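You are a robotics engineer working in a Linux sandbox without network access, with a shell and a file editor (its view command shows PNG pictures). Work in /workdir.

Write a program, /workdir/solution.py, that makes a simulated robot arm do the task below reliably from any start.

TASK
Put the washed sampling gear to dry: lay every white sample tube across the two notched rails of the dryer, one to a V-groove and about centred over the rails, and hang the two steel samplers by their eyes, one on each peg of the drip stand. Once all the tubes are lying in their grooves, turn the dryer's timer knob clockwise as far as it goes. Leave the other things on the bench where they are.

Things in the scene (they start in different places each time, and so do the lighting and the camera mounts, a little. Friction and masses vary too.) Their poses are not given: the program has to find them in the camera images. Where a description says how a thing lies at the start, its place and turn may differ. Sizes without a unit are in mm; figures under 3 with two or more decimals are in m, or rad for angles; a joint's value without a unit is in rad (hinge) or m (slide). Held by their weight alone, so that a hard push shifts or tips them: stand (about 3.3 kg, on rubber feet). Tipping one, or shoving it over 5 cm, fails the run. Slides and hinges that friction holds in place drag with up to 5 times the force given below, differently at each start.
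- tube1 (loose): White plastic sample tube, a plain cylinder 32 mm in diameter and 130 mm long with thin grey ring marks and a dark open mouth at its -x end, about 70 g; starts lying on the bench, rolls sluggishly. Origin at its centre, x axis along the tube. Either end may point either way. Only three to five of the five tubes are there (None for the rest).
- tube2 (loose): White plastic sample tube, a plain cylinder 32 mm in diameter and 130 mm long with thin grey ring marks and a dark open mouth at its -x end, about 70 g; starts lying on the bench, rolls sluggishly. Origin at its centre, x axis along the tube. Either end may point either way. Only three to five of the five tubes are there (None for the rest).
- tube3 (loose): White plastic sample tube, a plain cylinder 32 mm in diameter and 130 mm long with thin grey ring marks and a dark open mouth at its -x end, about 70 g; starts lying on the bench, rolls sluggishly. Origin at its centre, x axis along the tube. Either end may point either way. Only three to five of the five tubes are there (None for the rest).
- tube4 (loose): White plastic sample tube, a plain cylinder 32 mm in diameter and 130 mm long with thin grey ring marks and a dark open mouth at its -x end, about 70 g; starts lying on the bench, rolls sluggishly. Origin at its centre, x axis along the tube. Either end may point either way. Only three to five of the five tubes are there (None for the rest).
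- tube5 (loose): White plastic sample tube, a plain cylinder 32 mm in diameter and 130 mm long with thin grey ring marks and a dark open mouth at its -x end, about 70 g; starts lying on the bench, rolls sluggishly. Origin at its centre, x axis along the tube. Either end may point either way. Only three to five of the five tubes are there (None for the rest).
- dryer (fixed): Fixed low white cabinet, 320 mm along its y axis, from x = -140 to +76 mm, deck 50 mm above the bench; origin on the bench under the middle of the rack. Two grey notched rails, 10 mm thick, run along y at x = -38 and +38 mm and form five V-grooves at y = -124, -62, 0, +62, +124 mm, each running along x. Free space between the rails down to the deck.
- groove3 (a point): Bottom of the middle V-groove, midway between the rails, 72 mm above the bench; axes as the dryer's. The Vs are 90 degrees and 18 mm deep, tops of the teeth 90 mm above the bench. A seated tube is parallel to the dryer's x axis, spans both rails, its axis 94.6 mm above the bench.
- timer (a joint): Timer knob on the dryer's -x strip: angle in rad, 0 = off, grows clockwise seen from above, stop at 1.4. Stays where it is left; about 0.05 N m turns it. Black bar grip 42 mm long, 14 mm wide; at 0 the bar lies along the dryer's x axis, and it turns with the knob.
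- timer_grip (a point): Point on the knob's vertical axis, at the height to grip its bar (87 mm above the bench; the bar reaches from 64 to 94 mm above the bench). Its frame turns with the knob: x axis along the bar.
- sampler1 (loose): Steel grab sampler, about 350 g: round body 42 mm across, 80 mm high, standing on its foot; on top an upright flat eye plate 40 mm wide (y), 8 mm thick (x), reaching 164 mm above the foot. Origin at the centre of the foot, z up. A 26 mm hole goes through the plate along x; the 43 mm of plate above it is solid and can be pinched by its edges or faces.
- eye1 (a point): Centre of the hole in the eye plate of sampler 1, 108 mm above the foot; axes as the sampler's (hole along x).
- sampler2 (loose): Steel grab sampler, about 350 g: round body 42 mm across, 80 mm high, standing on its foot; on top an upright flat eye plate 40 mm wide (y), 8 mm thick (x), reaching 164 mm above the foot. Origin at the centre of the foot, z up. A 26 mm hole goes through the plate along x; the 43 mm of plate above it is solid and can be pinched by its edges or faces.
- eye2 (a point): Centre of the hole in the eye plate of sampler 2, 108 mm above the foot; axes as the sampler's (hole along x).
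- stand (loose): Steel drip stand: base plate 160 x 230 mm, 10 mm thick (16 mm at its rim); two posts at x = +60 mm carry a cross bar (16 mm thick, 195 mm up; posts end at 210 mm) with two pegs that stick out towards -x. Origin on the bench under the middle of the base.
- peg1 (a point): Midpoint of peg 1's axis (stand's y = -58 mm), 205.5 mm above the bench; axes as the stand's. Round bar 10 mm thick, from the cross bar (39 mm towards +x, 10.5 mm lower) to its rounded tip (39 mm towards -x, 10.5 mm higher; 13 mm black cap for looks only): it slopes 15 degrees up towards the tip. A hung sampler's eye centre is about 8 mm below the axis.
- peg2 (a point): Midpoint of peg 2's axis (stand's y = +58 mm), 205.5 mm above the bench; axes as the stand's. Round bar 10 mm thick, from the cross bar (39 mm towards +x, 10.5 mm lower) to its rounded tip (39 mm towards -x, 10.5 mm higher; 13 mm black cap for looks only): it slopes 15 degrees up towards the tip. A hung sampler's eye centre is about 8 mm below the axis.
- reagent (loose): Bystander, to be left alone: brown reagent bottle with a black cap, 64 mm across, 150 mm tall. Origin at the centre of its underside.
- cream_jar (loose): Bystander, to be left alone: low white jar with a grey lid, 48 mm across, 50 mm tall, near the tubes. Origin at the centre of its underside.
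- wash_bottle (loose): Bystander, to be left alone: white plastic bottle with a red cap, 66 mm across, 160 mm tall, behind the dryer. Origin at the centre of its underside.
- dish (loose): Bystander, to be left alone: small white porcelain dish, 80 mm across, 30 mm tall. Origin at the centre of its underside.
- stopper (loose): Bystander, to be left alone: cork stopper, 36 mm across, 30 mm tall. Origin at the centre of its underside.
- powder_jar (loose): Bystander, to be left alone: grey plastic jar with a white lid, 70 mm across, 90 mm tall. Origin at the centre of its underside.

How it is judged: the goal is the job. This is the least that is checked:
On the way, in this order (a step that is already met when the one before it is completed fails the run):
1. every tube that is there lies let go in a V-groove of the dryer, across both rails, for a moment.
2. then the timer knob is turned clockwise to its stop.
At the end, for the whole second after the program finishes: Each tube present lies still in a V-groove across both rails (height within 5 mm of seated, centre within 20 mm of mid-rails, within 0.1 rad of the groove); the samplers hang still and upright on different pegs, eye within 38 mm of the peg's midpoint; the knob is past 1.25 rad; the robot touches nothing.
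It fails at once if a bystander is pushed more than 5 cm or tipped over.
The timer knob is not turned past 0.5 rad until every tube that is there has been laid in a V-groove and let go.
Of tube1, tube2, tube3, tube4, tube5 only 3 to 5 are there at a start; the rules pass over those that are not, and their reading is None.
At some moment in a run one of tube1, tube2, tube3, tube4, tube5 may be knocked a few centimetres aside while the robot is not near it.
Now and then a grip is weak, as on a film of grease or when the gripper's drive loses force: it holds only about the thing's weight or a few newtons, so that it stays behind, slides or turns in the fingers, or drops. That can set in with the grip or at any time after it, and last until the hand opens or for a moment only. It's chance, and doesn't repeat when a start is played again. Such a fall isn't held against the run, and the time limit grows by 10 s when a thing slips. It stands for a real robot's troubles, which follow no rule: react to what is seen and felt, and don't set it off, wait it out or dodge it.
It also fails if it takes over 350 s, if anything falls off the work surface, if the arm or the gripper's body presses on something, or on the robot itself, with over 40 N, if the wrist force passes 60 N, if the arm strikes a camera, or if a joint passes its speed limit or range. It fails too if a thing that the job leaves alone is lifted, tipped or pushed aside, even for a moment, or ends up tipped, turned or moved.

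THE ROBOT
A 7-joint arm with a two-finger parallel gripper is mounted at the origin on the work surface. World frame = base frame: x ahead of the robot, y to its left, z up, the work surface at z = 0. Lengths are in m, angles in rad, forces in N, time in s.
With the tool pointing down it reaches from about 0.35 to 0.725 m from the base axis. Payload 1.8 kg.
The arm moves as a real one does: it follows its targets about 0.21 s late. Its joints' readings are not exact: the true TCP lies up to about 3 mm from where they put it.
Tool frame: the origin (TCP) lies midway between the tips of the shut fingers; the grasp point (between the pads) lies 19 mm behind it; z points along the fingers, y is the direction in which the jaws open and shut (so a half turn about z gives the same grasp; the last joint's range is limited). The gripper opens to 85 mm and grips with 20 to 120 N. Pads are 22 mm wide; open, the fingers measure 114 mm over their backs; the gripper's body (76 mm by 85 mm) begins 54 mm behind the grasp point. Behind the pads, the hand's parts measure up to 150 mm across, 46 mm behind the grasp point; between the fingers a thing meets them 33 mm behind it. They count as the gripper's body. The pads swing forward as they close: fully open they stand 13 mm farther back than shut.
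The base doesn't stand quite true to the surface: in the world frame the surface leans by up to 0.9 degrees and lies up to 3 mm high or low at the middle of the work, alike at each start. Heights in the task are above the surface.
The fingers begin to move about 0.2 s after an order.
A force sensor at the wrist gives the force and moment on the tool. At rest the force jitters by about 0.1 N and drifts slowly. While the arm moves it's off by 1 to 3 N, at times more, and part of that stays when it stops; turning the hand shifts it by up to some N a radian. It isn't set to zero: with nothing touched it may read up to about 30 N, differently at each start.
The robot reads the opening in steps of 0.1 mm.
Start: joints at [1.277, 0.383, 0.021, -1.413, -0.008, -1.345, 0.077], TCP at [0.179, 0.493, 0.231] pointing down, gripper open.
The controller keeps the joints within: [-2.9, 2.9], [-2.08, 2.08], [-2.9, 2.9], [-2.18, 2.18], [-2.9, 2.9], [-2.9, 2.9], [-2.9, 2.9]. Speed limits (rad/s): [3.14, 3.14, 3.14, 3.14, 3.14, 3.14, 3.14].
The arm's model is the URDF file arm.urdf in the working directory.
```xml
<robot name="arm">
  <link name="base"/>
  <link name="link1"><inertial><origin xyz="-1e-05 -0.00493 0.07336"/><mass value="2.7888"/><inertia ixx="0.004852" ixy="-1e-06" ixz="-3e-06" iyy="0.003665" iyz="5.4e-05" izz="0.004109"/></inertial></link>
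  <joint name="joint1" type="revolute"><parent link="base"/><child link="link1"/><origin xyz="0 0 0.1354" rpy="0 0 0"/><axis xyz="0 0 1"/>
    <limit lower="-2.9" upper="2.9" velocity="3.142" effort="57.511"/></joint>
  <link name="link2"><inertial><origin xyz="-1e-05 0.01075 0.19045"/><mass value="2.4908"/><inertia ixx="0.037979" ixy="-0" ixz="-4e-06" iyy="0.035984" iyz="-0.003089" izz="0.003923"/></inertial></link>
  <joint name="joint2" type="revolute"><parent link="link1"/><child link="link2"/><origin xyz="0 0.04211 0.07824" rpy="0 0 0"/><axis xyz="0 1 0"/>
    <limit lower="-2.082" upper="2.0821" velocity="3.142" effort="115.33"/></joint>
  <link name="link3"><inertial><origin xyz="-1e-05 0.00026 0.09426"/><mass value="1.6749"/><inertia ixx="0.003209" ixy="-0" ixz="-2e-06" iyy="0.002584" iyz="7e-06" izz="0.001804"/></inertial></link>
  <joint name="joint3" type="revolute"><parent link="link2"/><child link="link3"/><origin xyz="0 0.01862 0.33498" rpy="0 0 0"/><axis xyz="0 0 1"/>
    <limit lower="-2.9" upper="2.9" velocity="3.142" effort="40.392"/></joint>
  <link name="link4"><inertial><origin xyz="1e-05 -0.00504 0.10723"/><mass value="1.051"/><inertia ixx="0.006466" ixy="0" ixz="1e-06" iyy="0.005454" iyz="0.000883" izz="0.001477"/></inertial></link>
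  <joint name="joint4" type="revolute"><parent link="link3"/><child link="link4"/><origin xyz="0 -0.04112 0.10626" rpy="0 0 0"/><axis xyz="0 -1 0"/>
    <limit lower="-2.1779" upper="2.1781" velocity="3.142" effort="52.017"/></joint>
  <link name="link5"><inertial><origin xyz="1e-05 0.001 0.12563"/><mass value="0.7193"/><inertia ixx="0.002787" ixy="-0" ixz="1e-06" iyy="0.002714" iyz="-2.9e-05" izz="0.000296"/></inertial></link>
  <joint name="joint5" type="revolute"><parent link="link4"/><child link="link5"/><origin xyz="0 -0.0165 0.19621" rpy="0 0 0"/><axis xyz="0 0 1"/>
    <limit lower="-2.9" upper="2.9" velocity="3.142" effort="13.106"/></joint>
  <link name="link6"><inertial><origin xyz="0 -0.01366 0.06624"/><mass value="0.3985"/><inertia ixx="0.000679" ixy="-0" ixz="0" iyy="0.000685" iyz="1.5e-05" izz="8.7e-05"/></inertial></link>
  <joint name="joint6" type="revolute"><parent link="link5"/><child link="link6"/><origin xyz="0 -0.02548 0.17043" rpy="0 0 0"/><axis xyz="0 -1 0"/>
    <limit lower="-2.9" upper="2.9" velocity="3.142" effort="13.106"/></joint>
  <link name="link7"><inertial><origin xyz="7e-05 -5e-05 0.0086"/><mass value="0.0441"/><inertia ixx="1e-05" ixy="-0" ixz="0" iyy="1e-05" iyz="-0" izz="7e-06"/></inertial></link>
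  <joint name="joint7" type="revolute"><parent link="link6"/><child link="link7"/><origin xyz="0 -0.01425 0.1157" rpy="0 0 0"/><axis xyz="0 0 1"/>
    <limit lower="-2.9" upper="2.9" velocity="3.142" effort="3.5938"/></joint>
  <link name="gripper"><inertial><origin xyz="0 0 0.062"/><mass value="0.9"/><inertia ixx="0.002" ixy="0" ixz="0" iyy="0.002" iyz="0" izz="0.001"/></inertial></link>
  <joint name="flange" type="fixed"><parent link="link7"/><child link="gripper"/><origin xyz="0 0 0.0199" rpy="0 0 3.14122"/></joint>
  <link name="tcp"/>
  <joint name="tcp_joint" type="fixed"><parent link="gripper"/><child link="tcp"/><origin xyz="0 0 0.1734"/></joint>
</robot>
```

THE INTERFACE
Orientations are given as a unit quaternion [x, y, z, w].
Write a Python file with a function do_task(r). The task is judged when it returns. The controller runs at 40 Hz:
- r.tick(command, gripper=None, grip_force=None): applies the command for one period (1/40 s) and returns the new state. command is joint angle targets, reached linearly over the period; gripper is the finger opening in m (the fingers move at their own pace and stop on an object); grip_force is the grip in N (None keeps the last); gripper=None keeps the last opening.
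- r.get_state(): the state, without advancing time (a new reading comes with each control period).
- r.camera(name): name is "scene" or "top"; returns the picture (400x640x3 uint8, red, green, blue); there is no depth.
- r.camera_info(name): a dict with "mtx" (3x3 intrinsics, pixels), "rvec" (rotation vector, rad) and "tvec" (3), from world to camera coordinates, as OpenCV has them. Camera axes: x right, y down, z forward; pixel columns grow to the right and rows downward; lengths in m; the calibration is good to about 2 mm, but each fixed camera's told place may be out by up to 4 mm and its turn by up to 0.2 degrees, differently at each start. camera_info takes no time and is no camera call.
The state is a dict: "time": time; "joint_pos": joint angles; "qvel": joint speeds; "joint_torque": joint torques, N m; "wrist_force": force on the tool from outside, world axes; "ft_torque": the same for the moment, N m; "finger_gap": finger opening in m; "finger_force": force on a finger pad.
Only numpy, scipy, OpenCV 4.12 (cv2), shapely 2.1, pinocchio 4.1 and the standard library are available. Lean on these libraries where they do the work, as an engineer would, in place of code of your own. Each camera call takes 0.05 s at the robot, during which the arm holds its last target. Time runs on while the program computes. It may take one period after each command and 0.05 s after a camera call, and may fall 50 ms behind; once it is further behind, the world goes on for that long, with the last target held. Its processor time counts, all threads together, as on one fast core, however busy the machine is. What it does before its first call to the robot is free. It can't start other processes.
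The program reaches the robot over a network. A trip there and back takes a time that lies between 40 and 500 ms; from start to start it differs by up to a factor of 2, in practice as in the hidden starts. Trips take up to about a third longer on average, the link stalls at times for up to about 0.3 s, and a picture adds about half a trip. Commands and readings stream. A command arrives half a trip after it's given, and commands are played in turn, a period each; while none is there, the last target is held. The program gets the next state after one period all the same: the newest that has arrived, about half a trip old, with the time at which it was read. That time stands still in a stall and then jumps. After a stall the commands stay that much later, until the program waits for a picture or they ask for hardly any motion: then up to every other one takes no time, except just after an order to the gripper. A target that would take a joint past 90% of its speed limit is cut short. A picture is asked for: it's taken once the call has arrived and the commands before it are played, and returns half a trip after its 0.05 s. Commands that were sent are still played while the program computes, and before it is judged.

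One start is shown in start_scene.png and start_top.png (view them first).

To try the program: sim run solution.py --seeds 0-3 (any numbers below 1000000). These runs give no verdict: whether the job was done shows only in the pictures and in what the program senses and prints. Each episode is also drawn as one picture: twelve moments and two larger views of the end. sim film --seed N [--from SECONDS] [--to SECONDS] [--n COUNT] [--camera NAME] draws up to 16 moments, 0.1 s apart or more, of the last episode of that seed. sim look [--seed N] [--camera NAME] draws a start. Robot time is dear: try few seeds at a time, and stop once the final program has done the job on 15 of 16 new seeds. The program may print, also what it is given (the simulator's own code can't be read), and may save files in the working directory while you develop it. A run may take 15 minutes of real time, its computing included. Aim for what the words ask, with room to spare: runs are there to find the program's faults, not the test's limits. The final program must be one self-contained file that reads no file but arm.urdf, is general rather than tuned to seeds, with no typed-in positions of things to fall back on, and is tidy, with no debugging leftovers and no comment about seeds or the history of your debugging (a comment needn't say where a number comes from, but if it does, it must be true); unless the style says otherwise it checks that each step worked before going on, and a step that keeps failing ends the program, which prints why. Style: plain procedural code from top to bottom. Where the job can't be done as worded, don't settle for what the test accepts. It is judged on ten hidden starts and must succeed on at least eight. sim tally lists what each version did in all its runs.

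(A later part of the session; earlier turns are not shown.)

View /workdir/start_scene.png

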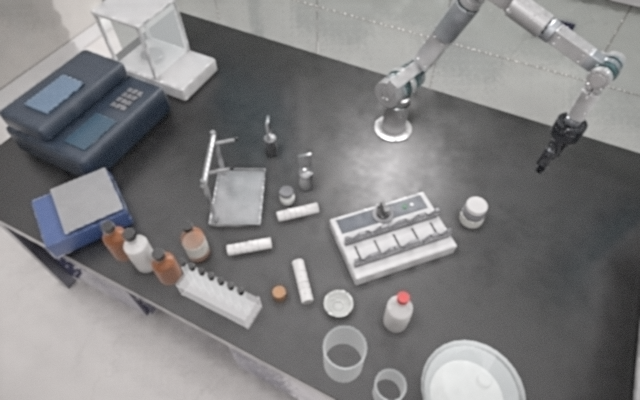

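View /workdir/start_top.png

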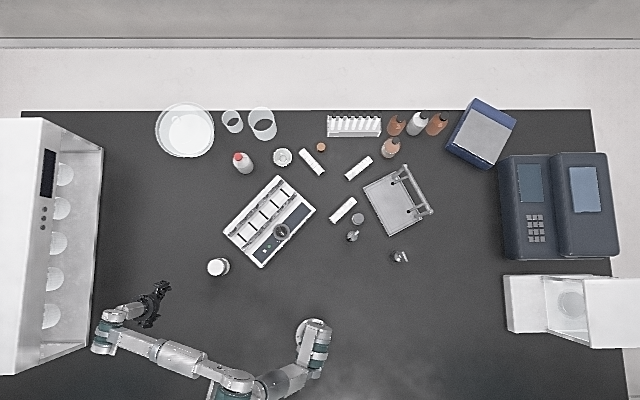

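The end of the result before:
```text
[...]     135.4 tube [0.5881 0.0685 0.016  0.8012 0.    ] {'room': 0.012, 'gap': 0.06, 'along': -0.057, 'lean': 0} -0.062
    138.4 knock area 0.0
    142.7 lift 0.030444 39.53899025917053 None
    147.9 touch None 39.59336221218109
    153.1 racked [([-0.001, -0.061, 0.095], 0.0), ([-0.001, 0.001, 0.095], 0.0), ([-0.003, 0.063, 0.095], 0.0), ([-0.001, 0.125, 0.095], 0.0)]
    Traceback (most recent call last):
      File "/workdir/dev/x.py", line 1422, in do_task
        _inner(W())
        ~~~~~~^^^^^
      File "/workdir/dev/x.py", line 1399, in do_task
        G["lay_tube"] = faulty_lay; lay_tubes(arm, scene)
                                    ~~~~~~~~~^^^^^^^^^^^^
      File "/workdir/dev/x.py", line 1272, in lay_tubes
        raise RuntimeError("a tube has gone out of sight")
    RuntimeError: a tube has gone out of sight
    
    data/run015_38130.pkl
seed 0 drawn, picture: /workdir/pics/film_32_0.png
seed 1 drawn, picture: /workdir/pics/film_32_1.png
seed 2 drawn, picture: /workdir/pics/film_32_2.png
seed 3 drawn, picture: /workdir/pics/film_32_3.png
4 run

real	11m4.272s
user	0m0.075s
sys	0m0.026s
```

```bash
cd /workdir; wc -l src/*; cat src/a_head.py src/b_vision.py
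```

```bash
cd /workdir; cat src/c_motion.py
```

```bash
cd /workdir; cat src/d_task.py
```

```text
  111 src/a_head.py
  473 src/b_vision.py
  278 src/c_motion.py
  498 src/d_task.py
 1360 total
"""Hang two samplers on the drip stand, lay the tubes in the dryer and start its timer.

Everything is worked out in the bench frame: the base frame, leaned so that z is the height above
the bench. The pose of a thing is (x, y, z, yaw, pitch), where pitch raises its +x end.
"""
import itertools

import cv2
import numpy as np
import pinocchio as pin
import shapely
from scipy.interpolate import CubicSpline
from scipy.ndimage import map_coordinates
from scipy.optimize import minimize
from scipy.spatial.distance import cdist

DT = 1 / 40
CAMERAS = ("top", "scene")
UP = np.array([0.0, 0.0, 1.0])

# The bench's lean and height in the base frame, measured by touch.
BENCH = pin.SE3(pin.rpy.rpyToMatrix(0.0071, 0.001, 0.0), np.array([0.0, 0.0, 0.0]))

SHOULDER_HEIGHT, WRIST_LENGTH = 0.2136, 0.309

TUBE_RADIUS, TUBE_HALF = 0.016, 0.065
GROOVES = (-0.124, -0.062, 0.0, 0.062, 0.124)
SEAT_HEIGHT = 0.0946
KNOB = np.array([-0.102, 0.0, 0.0])     # in the dryer's frame, measured in the pictures
KNOB_STOP, KNOB_BAR = 1.4, 0.014
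SAMPLER_RADIUS, EYE_HEIGHT, SAMPLER_HEIGHT = 0.021, 0.108, 0.164
PLATE_WIDTH, PLATE_THICKNESS = 0.04, 0.008
PEGS = (-0.058, 0.058)
PEG_RADIUS, PEG_SLOPE = 0.005, np.radians(15)

FINGER_DEPTH = 0.009    # fingertips beyond the axis of a held cylinder
SAMPLER_GRIP = 0.124    # fingertips above the foot of a sampler held by its plate
AMPLE_ROOM = 0.012      # more clearance than this makes a grasp no better
# Ways to straddle a cylinder: gap beyond its diameter, and sideways shift of the hand.
OPENINGS = ((0.028, 0), (0.02, 0), (0.016, 0), (0.012, 0), (0.02, 0.004), (0.02, -0.004))
MOST_SETBACKS = 5

# Bystanders: radius, height, then the colour, radius and height of the disc they show from above.
BYSTANDERS = {
    "wash_bottle": (0.033, 0.160, "red", 0.015, 0.155),
    "reagent": (0.032, 0.150, "brown", 0.032, 0.100),
    "stopper": (0.018, 0.030, "brown", 0.018, 0.030),
    "dish": (0.040, 0.030, "grey", 0.040, 0.030),
    "powder_jar": (0.035, 0.090, "grey", 0.035, 0.090),
    "cream_jar": (0.024, 0.050, "grey", 0.024, 0.048),
}

# The part of the bench that is searched, as a grid.
CELL = 0.004
GRID = np.dstack(np.meshgrid(np.arange(0.04, 0.88, CELL), np.arange(-0.72, 0.72, CELL), indexing="ij"))
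GRID_RANGE = np.linalg.norm(GRID, axis=2)


# ---------------------------------------------------------------- geometry

def rotation(yaw, pitch=0.0):
    return pin.rpy.rpyToMatrix(0.0, -pitch, yaw)


def place(pose, points):
    """Points of a thing's own frame in the bench frame."""
    return np.asarray(points) @ rotation(*pose[3:]).T + pose[:3]


def unplace(pose, points):
    """Points of the bench frame in a thing's own frame."""
    return (np.asarray(points) - pose[:3]) @ rotation(*pose[3:])


def wrap(angle, period=2 * np.pi):
    return (angle + period / 2) % period - period / 2


def corners(x0, x1, y0, y1, z0, z1):
    return np.array([(x, y, z) for x in (x0, x1) for y in (y0, y1) for z in (z0, z1)])


def axis_points(pose, start, end):
    return place(pose, np.outer(np.linspace(start, end, 14), (1, 0, 0)))


def footprint(pose, x0, x1, y0, y1):
    return shapely.Polygon(place(pose, [(x0, y0, 0), (x1, y0, 0), (x1, y1, 0), (x0, y1, 0)])[:, :2])


def disc(centre, radius):
    return shapely.Point(centre[:2]).buffer(radius)


def dryer_footprint(dryer):
    return footprint(dryer, -0.14, 0.076, -0.16, 0.16)


def stand_footprint(stand):
    return footprint(stand, -0.08, 0.08, -0.115, 0.115)


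def tube_footprint(tube):
    return footprint(tube, -TUBE_HALF, TUBE_HALF, -TUBE_RADIUS, TUBE_RADIUS)


def peg_point(y, along):
    """A point on a peg's axis in the stand's frame, `along` x from its midpoint towards the bar."""
    return np.array([0.021 + along, y, 0.2055 - along * np.tan(PEG_SLOPE)])


# ---------------------------------------------------------------- pictures

def make_camera(info):
    """The matrix that projects points of the bench frame into a camera's picture."""
    turn = cv2.Rodrigues(np.asarray(info["rvec"], float))[0]
    return np.asarray(info["mtx"]) @ np.c_[turn, info["tvec"]] @ BENCH.homogeneous


def make_view(camera, picture, empty=None):
    """A picture's channels with its camera. `empty` is the same view without tubes and samplers."""
    red, green, blue = cv2.split(picture.astype(np.float32))
    grey = (red + green + blue) / 3
    return {"camera": camera, "eye": -np.linalg.solve(camera[:, :3], camera[:, 3]),
            "grey": grey, "soft": cv2.GaussianBlur(grey, (0, 0), 0.7), "empty": empty,
            "red": np.maximum(red - 2 * green + blue, 0),
            "brown": np.clip(np.minimum(red - blue, 3 * (green - blue)), 0, 30)}


def project(view, points):
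    pixels = points @ view["camera"][:, :3].T + view["camera"][:, 3]
    return pixels[..., :2] / pixels[..., 2:]


def sample(image, pixels):
    return map_coordinates(image, [pixels[..., 1], pixels[..., 0]], order=1, mode="nearest")


def along_axis(view, channel, pose, start, end):
    """A picture's values along part of a thing's x axis."""
    return sample(view[channel], project(view, axis_points(pose, start, end)))


def silhouettes(view, tubes, samplers):
    """A mask of the pixels covered by the given tubes and upright samplers, and a margin around them."""
    mask = np.zeros(view["grey"].shape, np.uint8)
    boxes = [place(tube, corners(-0.07, 0.07, -0.021, 0.021, -0.018, 0.018)) for tube in tubes]
    boxes += [place(pose, corners(-0.026, 0.026, -0.026, 0.026, 0, SAMPLER_HEIGHT + 0.004)) for pose in samplers]
    for box in boxes:
        cv2.fillConvexPoly(mask, cv2.convexHull(project(view, box).round().astype(np.int32)), 1)
    return mask


def unexplained(views, tubes, samplers):
    """The views with the given things painted out and with a channel for what else is new."""
    rest = []
    for view in views:
        soft = np.where(silhouettes(view, tubes, samplers), view["empty"], view["soft"])
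        rest.append({**view, "change": np.minimum(np.abs(soft - view["empty"]), 40)})
    return rest


# ---------------------------------------------------------------- coarse search on the grid

def plan_view(view, height, channel="grey"):
    """The picture laid over the grid at the given height."""
    return sample(view[channel], project(view, np.dstack([GRID, np.full(GRID_RANGE.shape, height)])))


def mean_under(plan, inside, reach, yaw=0.0):
    """At each cell, the mean of a plan view under the shape inside(x, y), turned by yaw."""
    steps = np.arange(-round(reach / CELL), round(reach / CELL) + 1) * CELL
    x, y = np.meshgrid(steps, steps, indexing="ij")
    kernel = inside(x * np.cos(yaw) + y * np.sin(yaw), y * np.cos(yaw) - x * np.sin(yaw)).astype(np.float32)
    return cv2.filter2D(plan, -1, kernel / kernel.sum())


def box_mean(plan, yaw, x0, x1, y0, y1):
    reach = np.hypot(max(-x0, x1), max(-y0, y1))
    return mean_under(plan, lambda x, y: (x0 <= x) & (x <= x1) & (y0 <= y) & (y <= y1), reach, yaw)


def disc_score(plan, radius):
    """How much brighter the rim of a disc is than the ring around it, and how uneven that rim is."""
    def ring(inner, outer):
        return lambda x, y: (inner <= np.hypot(x, y)) & (np.hypot(x, y) <= outer)

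    rim, reach = ring(radius - 0.008, radius - 0.001), radius + 0.01
    mean = mean_under(plan, rim, reach)
    spread = np.sqrt(np.maximum(mean_under(plan * plan, rim, reach) - mean * mean, 0))
    return mean - mean_under(plan, ring(radius + 0.003, reach), reach), spread


def covered(shapes):
    return shapely.contains_xy(shapely.union_all(shapes), GRID[..., 0], GRID[..., 1])


def peaks(scores, yaws, count, spacing, taken=(), reach=(0.27, 0.75)):
    """The best (x, y, yaw) in score maps, one map per yaw, within reach and off the taken shapes."""
    best, which = np.max(scores, axis=0), np.argmax(scores, axis=0)
    best[covered(taken) | (GRID_RANGE < reach[0]) | (GRID_RANGE > reach[1])] = -np.inf
    found = []
    for _ in range(count):
        cell = np.unravel_index(best.argmax(), best.shape)
        found.append((*GRID[cell], yaws[which[cell]]))
        best[np.linalg.norm(GRID - GRID[cell], axis=2) < spacing] = -np.inf
    return found


# ---------------------------------------------------------------- fitting outlines
# An outline is a list of (points, tangents, directions from bright to dark) in a thing's own
# frame. It depends on where the camera's eye is in that frame.

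def edge(start, end, dark_side, step=0.005):
    start, end = np.asarray(start, float), np.asarray(end, float)
    count = max(2, int(np.linalg.norm(end - start) / step))
    points = start + np.outer((np.arange(count) + 0.5) / count, end - start)
    return [(points, np.tile(end - start, (count, 1)), np.tile(dark_side, (count, 1)))]


def rectangle(x0, x1, y0, y1, z, bright=1):
    return (edge((x0, y0, z), (x1, y0, z), (0, -bright, 0)) + edge((x0, y1, z), (x1, y1, z), (0, bright, 0))
            + edge((x0, y0, z), (x0, y1, z), (-bright, 0, 0)) + edge((x1, y0, z), (x1, y1, z), (bright, 0, 0)))


def arc(centre, first, second, angles):
    outward = np.outer(np.cos(angles), first) + np.outer(np.sin(angles), second)
    return [(centre + outward, np.outer(np.cos(angles), second) - np.outer(np.sin(angles), first), outward)]


def rod(start, end, radius, eye):
    """The two sides of a cylinder, then its two ends."""
    start, end = np.asarray(start, float), np.asarray(end, float)
    axis = (end - start) / np.linalg.norm(end - start)
    side = np.cross(axis, eye - start)
    side *= radius / np.linalg.norm(side)
    bulge = np.cross(side, axis) * np.sign(axis @ (eye - start))
    outline = edge(start + side, end + side, side) + edge(start - side, end - side, -side)
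    for centre, sign in ((start, -1), (end, 1)):
        points, tangents, _ = arc(centre, side, -sign * bulge, np.arccos(np.linspace(-0.8, 0.8, 6)))[0]
        outline.append((points, tangents, np.tile(sign * axis, (6, 1))))
    return outline


def dryer_outline(eye):
    """The dark panel, the slots under the grooves and the far edges of the deck."""
    outline = rectangle(-0.131, -0.077, -0.145, 0.145, 0.05, bright=-1)
    for y in GROOVES:
        outline += rectangle(-0.025, 0.025, y - 0.003, y + 0.003, 0.05, bright=-1)[:2]
    deck = rectangle(-0.14, 0.076, -0.16, 0.16, 0.05)
    return outline + [side for side in deck if side[2][0] @ (eye - side[0][0]) < 0]


def stand_outline(eye):
    outline = rectangle(-0.08, 0.08, -0.115, 0.115, 0.016)
    outline += rod((0.06, -0.09, 0.195), (0.06, 0.09, 0.195), 0.008, eye)[:2]
    for y in PEGS:
        outline += rod(peg_point(y, 0.028), peg_point(y, -0.028), PEG_RADIUS, eye)[:2]
    return outline


def tube_outline(eye):
    return rod((-TUBE_HALF, 0, 0), (TUBE_HALF, 0, 0), TUBE_RADIUS, eye)


def sampler_outline(eye):
    """The shoulder, the plate's top (counted twice) and its edges, which hardly show from above."""
    outline = arc(0.079 * UP, (0.02, 0, 0), (0, 0.02, 0), np.radians(np.arange(0, 360, 15)))
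    outline += 2 * rectangle(-0.004, 0.004, -0.02, 0.02, SAMPLER_HEIGHT)
    step = 0.02 if np.hypot(eye[0], eye[1]) < eye[2] / 2 else 0.008
    for y in (-0.02, 0.02):
        outline += edge((0, y, 0.1), (0, y, SAMPLER_HEIGHT), (0, y, 0), step)
    return outline


def fallen_sampler_outline(eye):
    """The body of a sampler on its side, with x from its foot towards its plate."""
    return rod((0, 0, 0), (0.08, 0, 0), SAMPLER_RADIUS, eye)[:2]


def outline_in(view, model, pose):
    return [np.vstack(part) for part in zip(*model(unplace(pose, view["eye"])))]


def contrast(view, pose, outline, new=False):
    """The mean fall in brightness across an outline or, if `new`, how much more edge it has than the empty view."""
    points, tangents, dark = outline
    at, along, darker = project(view, place(pose, [points, points + 1e-3 * tangents, points + 1e-3 * dark]))
    across = (along - at)[:, ::-1] * (1, -1)
    across *= (np.sign(np.sum(across * (darker - at), axis=1)) / np.linalg.norm(across, axis=1))[:, None]

    def fall(image):
        inside, outside = sample(image, np.array([at - across, at + across]))
        return 80 * np.tanh((inside - outside) / 80)

    if new:
        return np.mean(np.maximum(np.abs(fall(view["soft"])) - np.abs(fall(view["empty"])), 0))
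    return np.mean(fall(view["soft"]))


def fit(views, model, pose, steps=(0.004, 0.004, 0, 0.03, 0), new=False):
    """Move a pose until its outline lies on edges. Returns it and the contrast in each view."""
    pose = np.array(pose, float)
    outlines = [outline_in(view, model, pose) for view in views]
    basis = np.diag(steps)[np.flatnonzero(steps)]

    def strengths(x):
        return [contrast(view, pose + x @ basis, outline, new) for view, outline in zip(views, outlines)]

    simplex = np.vstack([np.zeros(len(basis)), np.eye(len(basis))])
    best = minimize(lambda x: -sum(strengths(x)), simplex[0], method="Nelder-Mead",
                    options={"initial_simplex": simplex, "xatol": 0.05, "fatol": 0.15}).x
    return pose + best @ basis, strengths(best)


def most_new_edges(views, model, poses, count):
    """Of poses that lie close together, those whose outlines have the most new edges under them."""
    outlines = [outline_in(view, model, poses[len(poses) // 2]) for view in views]
    return sorted(poses, key=lambda pose: -sum(contrast(view, pose, outline, True)
                                               for view, outline in zip(views, outlines)))[:count]


def fit_furniture(view, model, starts, least, name):
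    pose, strengths = max((fit([view], model, (x, y, 0, yaw, 0)) for x, y, yaw in starts), key=lambda result: result[1])
    if strengths[0] < least:
        raise RuntimeError(f"cannot find the {name}")
    return pose


# ---------------------------------------------------------------- finding the dryer, stand and bystanders

def find_dryer(top):
    plan = plan_view(top, 0.05)
    yaws = np.radians(np.arange(0, 360, 5))
    scores = []
    for yaw in yaws:
        deck = box_mean(plan, yaw, -0.075, 0.076, -0.16, 0.16)
        panel = box_mean(plan, yaw, -0.128, -0.08, -0.145, 0.145)
        border = box_mean(plan, yaw, -0.14, -0.132, -0.16, 0.16)
        scores.append(np.minimum(deck, border + 30) + deck - 2 * panel)
    return fit_furniture(top, dryer_outline, peaks(scores, yaws, 5, 0.008), 25, "dryer")


def find_stand(top, dryer):
    base, bar = plan_view(top, 0.016), plan_view(top, 0.195)
    yaws = np.radians(np.arange(0, 360, 4))
    scores = [3 * (box_mean(base, yaw, -0.08, 0.08, -0.115, 0.115) - box_mean(base, yaw, -0.095, 0.095, -0.13, 0.13))
              + 2 * (box_mean(bar, yaw, 0.052, 0.068, -0.1, 0.1) - box_mean(bar, yaw, 0.042, 0.078, -0.1, 0.1))
              for yaw in yaws]
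    starts = peaks(scores, yaws, 5, 0.008, [dryer_footprint(dryer).buffer(0.07)])
    return fit_furniture(top, stand_outline, starts, 22, "drip stand")


def reconcile(views, dryer, stand):
    """Correct both cameras so that they agree, on a weighted mean, where the dryer and stand are."""
    shifts = [(dx, dy, 0) for dx in (-0.005, 0.005) for dy in (-0.005, 0.005)]
    seen = [np.array([fit_furniture(view, model, pose[[0, 1, 3]] + shifts, 10, "dryer and stand in both pictures")
                      for model, pose in ((dryer_outline, dryer), (stand_outline, stand))]) for view in views]
    agreed = 0.62 * seen[0] + 0.38 * seen[1]
    cameras = []
    for view, poses in zip(views, seen):
        source, target = agreed[:, :2] @ (1, 1j), poses[:, :2] @ (1, 1j)
        turn = (target[1] - target[0]) / (source[1] - source[0])
        shift = target[0] - turn * source[0]
        correction = np.eye(4)
        correction[:2] = [[turn.real, -turn.imag, 0, shift.real], [turn.imag, turn.real, 0, shift.imag]]
        cameras.append(view["camera"] @ correction)
    return cameras, agreed[0], agreed[1]


def find_bystander(views, name, taken):
    """A bystander's footprint."""
    radius, _, channel, disc_radius, disc_height = BYSTANDERS[name]
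    score = 0
    for view, weight in zip(views, (1, 0.5)):
        brighter, spread = disc_score(plan_view(view, disc_height, channel), disc_radius)
        score += weight * (brighter - 0.5 * spread)
    return disc(peaks([score], [0], 1, 0, taken, (0.27, 0.85))[0], radius)


def follow_bystanders(views, scene):
    """Find the light bystanders again near where they were, in case a rolling tube has nudged one."""
    for name in ("stopper", "dish", "cream_jar"):
        elsewhere = shapely.box(-1, -1, 1, 1) - scene["bystanders"][name].centroid.buffer(0.025)
        scene["bystanders"][name] = find_bystander(views, name, [elsewhere] + [tube_footprint(tube) for tube in scene["tubes"]])


# ---------------------------------------------------------------- finding tubes

def whiteness(top, tube):
    return np.percentile(along_axis(top, "grey", tube, -0.055, 0.055), 20)


def is_apart(tube, others):
    """Whether a tube is not just another fit of one of the others."""
    points = axis_points(tube, -0.04, 0.04)
    return all(cdist(points, axis_points(other, -0.06, 0.06)).min(axis=1).mean() > 0.02 for other in others)


def find_bench_tubes(views, dryer):
    plan = plan_view(views[0], TUBE_RADIUS)
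    yaws = np.radians(np.arange(0, 180, 7.5))
    scores = []
    for yaw in yaws:
        body = box_mean(plan, yaw, -0.063, 0.063, -0.013, 0.013)
        sides = [box_mean(plan, yaw, -0.06, 0.06, y - 0.004, y + 0.004) for y in (-0.022, 0.022)]
        ends = [box_mean(plan, yaw, x - 0.004, x + 0.004, -0.013, 0.013) for x in (-0.072, 0.072)]
        scores.append(body - 0.35 * sum(sides) - 0.15 * sum(ends))
    tubes = []
    for x, y, yaw in peaks(scores, yaws, 14, 0.036, [dryer_footprint(dryer).buffer(0.012)], (0.2, 0.8)):
        start = np.array([x, y, TUBE_RADIUS, yaw, 0])
        if is_apart(start, tubes):
            pose, strengths = fit(views, tube_outline, start)
            if strengths[0] > 52 and whiteness(views[0], pose) > 140 and is_apart(pose, tubes):
                tubes.append(pose)
    return tubes


def fit_moved_tube(views, pose, steps=(0.004, 0.004, 0.004, 0.04, 0.06)):
    """Fit a tube that has been moved, by default at any height and slope. Returns its pose and how well it shows."""
    pose, strengths = fit(views, tube_outline, pose, steps, new=True)
    return pose, np.sqrt(np.prod(strengths)) * np.clip((whiteness(views[0], pose) - 130) / 40, 0, 1)


def find_racked_tubes(views, dryer):
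    """The tubes that lie level in a groove, across both rails."""
    tubes = []
    for groove in GROOVES:
        seats = [np.r_[place(dryer, (x, groove, SEAT_HEIGHT)), dryer[3], 0] for x in np.arange(-0.032, 0.033, 0.004)]
        seat = most_new_edges(views, tube_outline, seats, 1)[0]
        pose, score = fit_moved_tube(views, seat, (0.002, 0.002, 0, 0.02, 0))
        x, y, _ = unplace(dryer, pose[:3])
        DEBUG.append(('rack',unplace(dryer,pose[:3]),wrap(pose[3]-dryer[3],np.pi),pose[4],score,score,0))
        in_groove = abs(x) < 0.028 and abs(y - groove) < 0.007 and abs(pose[3] - dryer[3]) < 0.1
        if in_groove and score > 14 and score > 0.7 * fit_moved_tube(views, pose)[1]:
            tubes.append(pose)
    return tubes


def support_height(scene, x, y):
    return 0.01 if shapely.contains_xy(stand_footprint(scene["stand"]), x, y) else 0.0


def is_supported(scene, tube):
    """Whether a tube could rest in this pose: on the dryer, or with its lower end on the bench or the stand."""
    low = tube[2] - TUBE_HALF * abs(np.sin(tube[4])) - TUBE_RADIUS
    if dryer_footprint(scene["dryer"]).contains(shapely.Point(tube[:2])):
        return tube[2] > 0.058 and low > 0.035 and abs(tube[4]) < 0.8
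    return -0.008 < low < support_height(scene, *tube[:2]) + 0.01 and abs(tube[4]) < 1.0


def find_stray_tube(views, scene, known):
    """A tube that has ended up anywhere: outline it from above, then try heights along that line of sight."""
    top, level = unexplained(views, known, scene["standing"] + list(scene["hung"].values()))[0], 0.06
    plan = plan_view(top, level, "change") * np.clip((plan_view(top, level) - 130) / 40, 0, 1)
    yaws = np.radians(np.arange(0, 180, 7.5))
    scores = [1.6 * box_mean(plan, yaw, -0.065, 0.065, -0.015, 0.015) - box_mean(plan, yaw, -0.075, 0.075, -0.024, 0.024)
              for yaw in yaws]
    fits = []
    for x, y, yaw in peaks(scores, yaws, 3, 0.02, reach=(0.2, 0.88)):
        sight = (np.array([x, y, level]) - top["eye"]) / (level - top["eye"][2])
        poses = [np.r_[top["eye"] + sight * (z - top["eye"][2]), yaw + turn, pitch] for z in np.arange(TUBE_RADIUS, 0.13, 0.008)
                 for pitch in np.linspace(-0.6, 0.6, 9) for turn in (-0.1, 0, 0.1)]
        supported = [pose for pose in poses if is_supported(scene, pose)]
        if supported:
            fits += [fit_moved_tube(views, pose) for pose in most_new_edges(views, tube_outline, supported, 3)]
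        # Lying flat on the bench is by far the likeliest, so it is favoured.
        pose, score = fit_moved_tube(views, np.r_[poses[0][:3], yaw, 0], (0.004, 0.004, 0, 0.04, 0))
        fits.append((pose, 1.4 * score))
    DEBUG.append(('stray',[(p.round(3).tolist(),round(s)) for p,s in sorted(fits,key=lambda r:-r[1])][:3]))
    fits = [(pose, score) for pose, score in fits if score > 15 and is_supported(scene, pose) and is_apart(pose, known)]
    return max(fits, key=lambda result: result[1])[0] if fits else None


def find_tubes(views, scene):
    tubes = find_bench_tubes(views, scene["dryer"]) + find_racked_tubes(views, scene["dryer"])
    while len(tubes) < scene["tube_count"] and (stray := find_stray_tube(views, scene, tubes)) is not None:
        tubes.append(stray)
    return tubes


# ---------------------------------------------------------------- finding samplers

def fit_standing_sampler(views, x, y, z, yaw, new=False):
    """Fit an upright sampler from a rough pose. Returns its pose and how well it shows."""
    fits = [fit(views, sampler_outline, (x, y, z, yaw + turn, 0), (0.003, 0.003, 0, 0.25, 0), new) for turn in (-0.5, 0, 0.5)]
    return max(((pose, np.dot(strengths, (1, 0.6))) for pose, strengths in fits), key=lambda result: result[1])


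def standing_scores(views, channel, yaws):
    """Score maps for a bright shoulder below the bright top of an eye plate."""
    scores = np.zeros((len(yaws), *GRID_RANGE.shape))
    for view in views:
        scores += np.minimum(disc_score(plan_view(view, 0.079, channel), 0.02)[0], 60)
        plan = plan_view(view, SAMPLER_HEIGHT, channel)
        for score, yaw in zip(scores, yaws):
            top = box_mean(plan, yaw, -0.004, 0.004, -0.02, 0.02)
            score += np.minimum(2 * (top - box_mean(plan, yaw, -0.011, 0.011, -0.026, 0.026)), 70)
    return scores


def find_standing_samplers(views, taken):
    yaws = np.radians(np.arange(0, 180, 15))
    starts = peaks(standing_scores(views, "grey", yaws), yaws, 8, 0.03, taken)
    fits = sorted((fit_standing_sampler(views, x, y, 0, yaw) for x, y, yaw in starts), key=lambda result: -result[1])
    DEBUG.append([])
    samplers = []
    for pose, score in fits:
        if score > 25 and not shapely.union_all(taken + [disc(other, 0.04) for other in samplers]).contains(shapely.Point(pose[:2])):
            samplers.append(pose)
            DEBUG[-1].append((pose, score))
    if len(samplers) < len(PEGS):
        raise RuntimeError("cannot find both samplers")
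    return samplers[:len(PEGS)]


def find_fallen_sampler(views, scene, taken, reach):
    """A sampler on its side: two dark rings round its body and something new where its plate lies."""
    top = views[0]
    lines = cv2.morphologyEx(top["grey"], cv2.MORPH_BLACKHAT, np.ones((3, 3)))
    near_change = cv2.dilate(top["change"], np.ones((5, 5))) / 40
    dark = plan_view({**top, "lines": np.minimum(lines, 50) * near_change}, 0.035, "lines")
    change = plan_view(top, 0.03, "change")
    # A plate that lies flat is as wide as the body, but has the dark eye in it.
    hole = np.clip(80 - plan_view(top, 0.03, "soft"), 0, 40)
    yaws = np.radians(np.arange(0, 360, 7.5))
    scores = []
    for yaw in yaws:
        rings = np.minimum(*(box_mean(dark, yaw, x - 0.004, x + 0.004, -0.018, 0.018) for x in (-0.025, 0.028)))
        rings -= box_mean(dark, yaw, -0.017, 0.02, -0.015, 0.015)
        body = box_mean(change, yaw, -0.04, 0.04, -0.02, 0.02) - 4 * box_mean(hole, yaw, -0.036, 0.046, -0.006, 0.006)
        plate = box_mean(change, yaw, 0.07, 0.122, -0.005, 0.005) - box_mean(change, yaw, -0.122, -0.05, -0.005, 0.005)
        scores.append(2 * np.minimum(rings, 14) + 0.7 * body + 0.4 * plate)
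    x, y, yaw = peaks(scores, yaws, 1, 0, taken, reach)[0]
    start = np.r_[x - 0.04 * np.cos(yaw), y - 0.04 * np.sin(yaw), SAMPLER_RADIUS + support_height(scene, x, y), yaw, 0]
    pose = fit(views, fallen_sampler_outline, start, (0.002, 0.002, 0, 0.05, 0), new=True)[0]
    # The outline has only the body's sides, so the place along them stays as the rings gave it.
    pose[:3] = place(pose, (unplace(pose, start[:3])[0], 0, 0))
    return pose, np.max(scores, axis=0)[np.all(GRID == (x, y), axis=2)][0]


def find_dropped_sampler(views, scene):
    """The sampler that is not accounted for. Returns its pose and whether it has fallen over."""
    views = unexplained(views, scene["tubes"], scene["standing"] + list(scene["hung"].values()))
    taken, reach = [dryer_footprint(scene["dryer"]).buffer(0.01), scene["arm_cover"]], (0.25, 0.82)
    fallen, fallen_score = find_fallen_sampler(views, scene, taken, reach)
    yaws = np.radians(np.arange(0, 180, 15))
    starts = peaks(standing_scores(views, "change", yaws), yaws, 5, 0.012, taken, reach)
    standing, standing_score = max((fit_standing_sampler(views, x, y, support_height(scene, x, y), yaw, new=True)
                                    for x, y, yaw in starts), key=lambda result: result[1])
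    DEBUG.append(('sam',fallen,fallen_score,standing,standing_score))
    if max(fallen_score, standing_score) < 22:
        raise RuntimeError("cannot find the dropped sampler")
    return (fallen, True) if fallen_score > standing_score else (standing, False)


def survey(robot, home):
    """Find everything while the arm is still at its start. Returns the scene."""
    pictures = [robot.camera(name) for name in CAMERAS]
    views = [make_view(make_camera(robot.camera_info(name)), picture) for name, picture in zip(CAMERAS, pictures)]
    dryer = find_dryer(views[0])
    cameras, dryer, stand = reconcile(views, dryer, find_stand(views[0], dryer))
    views = [make_view(camera, picture) for camera, picture in zip(cameras, pictures)]
    tubes = find_bench_tubes(views, dryer)
    if not 3 <= len(tubes) <= 5:
        raise RuntimeError(f"found {len(tubes)} tubes where there should be three to five")
    taken = [dryer_footprint(dryer).buffer(0.02), stand_footprint(stand)] + [tube_footprint(tube).buffer(0.018) for tube in tubes]
    bystanders = {}
    for name in BYSTANDERS:
        if name != "cream_jar":
            bystanders[name] = find_bystander(views, name, taken)
            taken.append(bystanders[name].buffer(0.025))
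    # From above, the stand's bar hides the strip behind it, and the cream jar looks much like a sampler.
    taken.append(footprint(stand, 0.08, 0.16, -0.13, 0.13))
    samplers = find_standing_samplers(views, taken + [disc(home, 0.3)])
    bystanders["cream_jar"] = find_bystander(views, "cream_jar", taken + [disc(pose, 0.04) for pose in samplers])
    empties = [cv2.inpaint(view["soft"].round().astype(np.uint8), silhouettes(view, tubes, samplers), 3, cv2.INPAINT_TELEA)
               .astype(np.float32) for view in views]
    return {"cameras": cameras, "empties": empties, "views": views, "dryer": dryer, "stand": stand,
            "bystanders": bystanders, "tubes": tubes, "tube_count": len(tubes), "standing": samplers, "hung": {},
            "stand_seen": stand.copy(), "stand_felt": False, "arm_cover": disc(home, 0.3)}


DEBUG=[]
```

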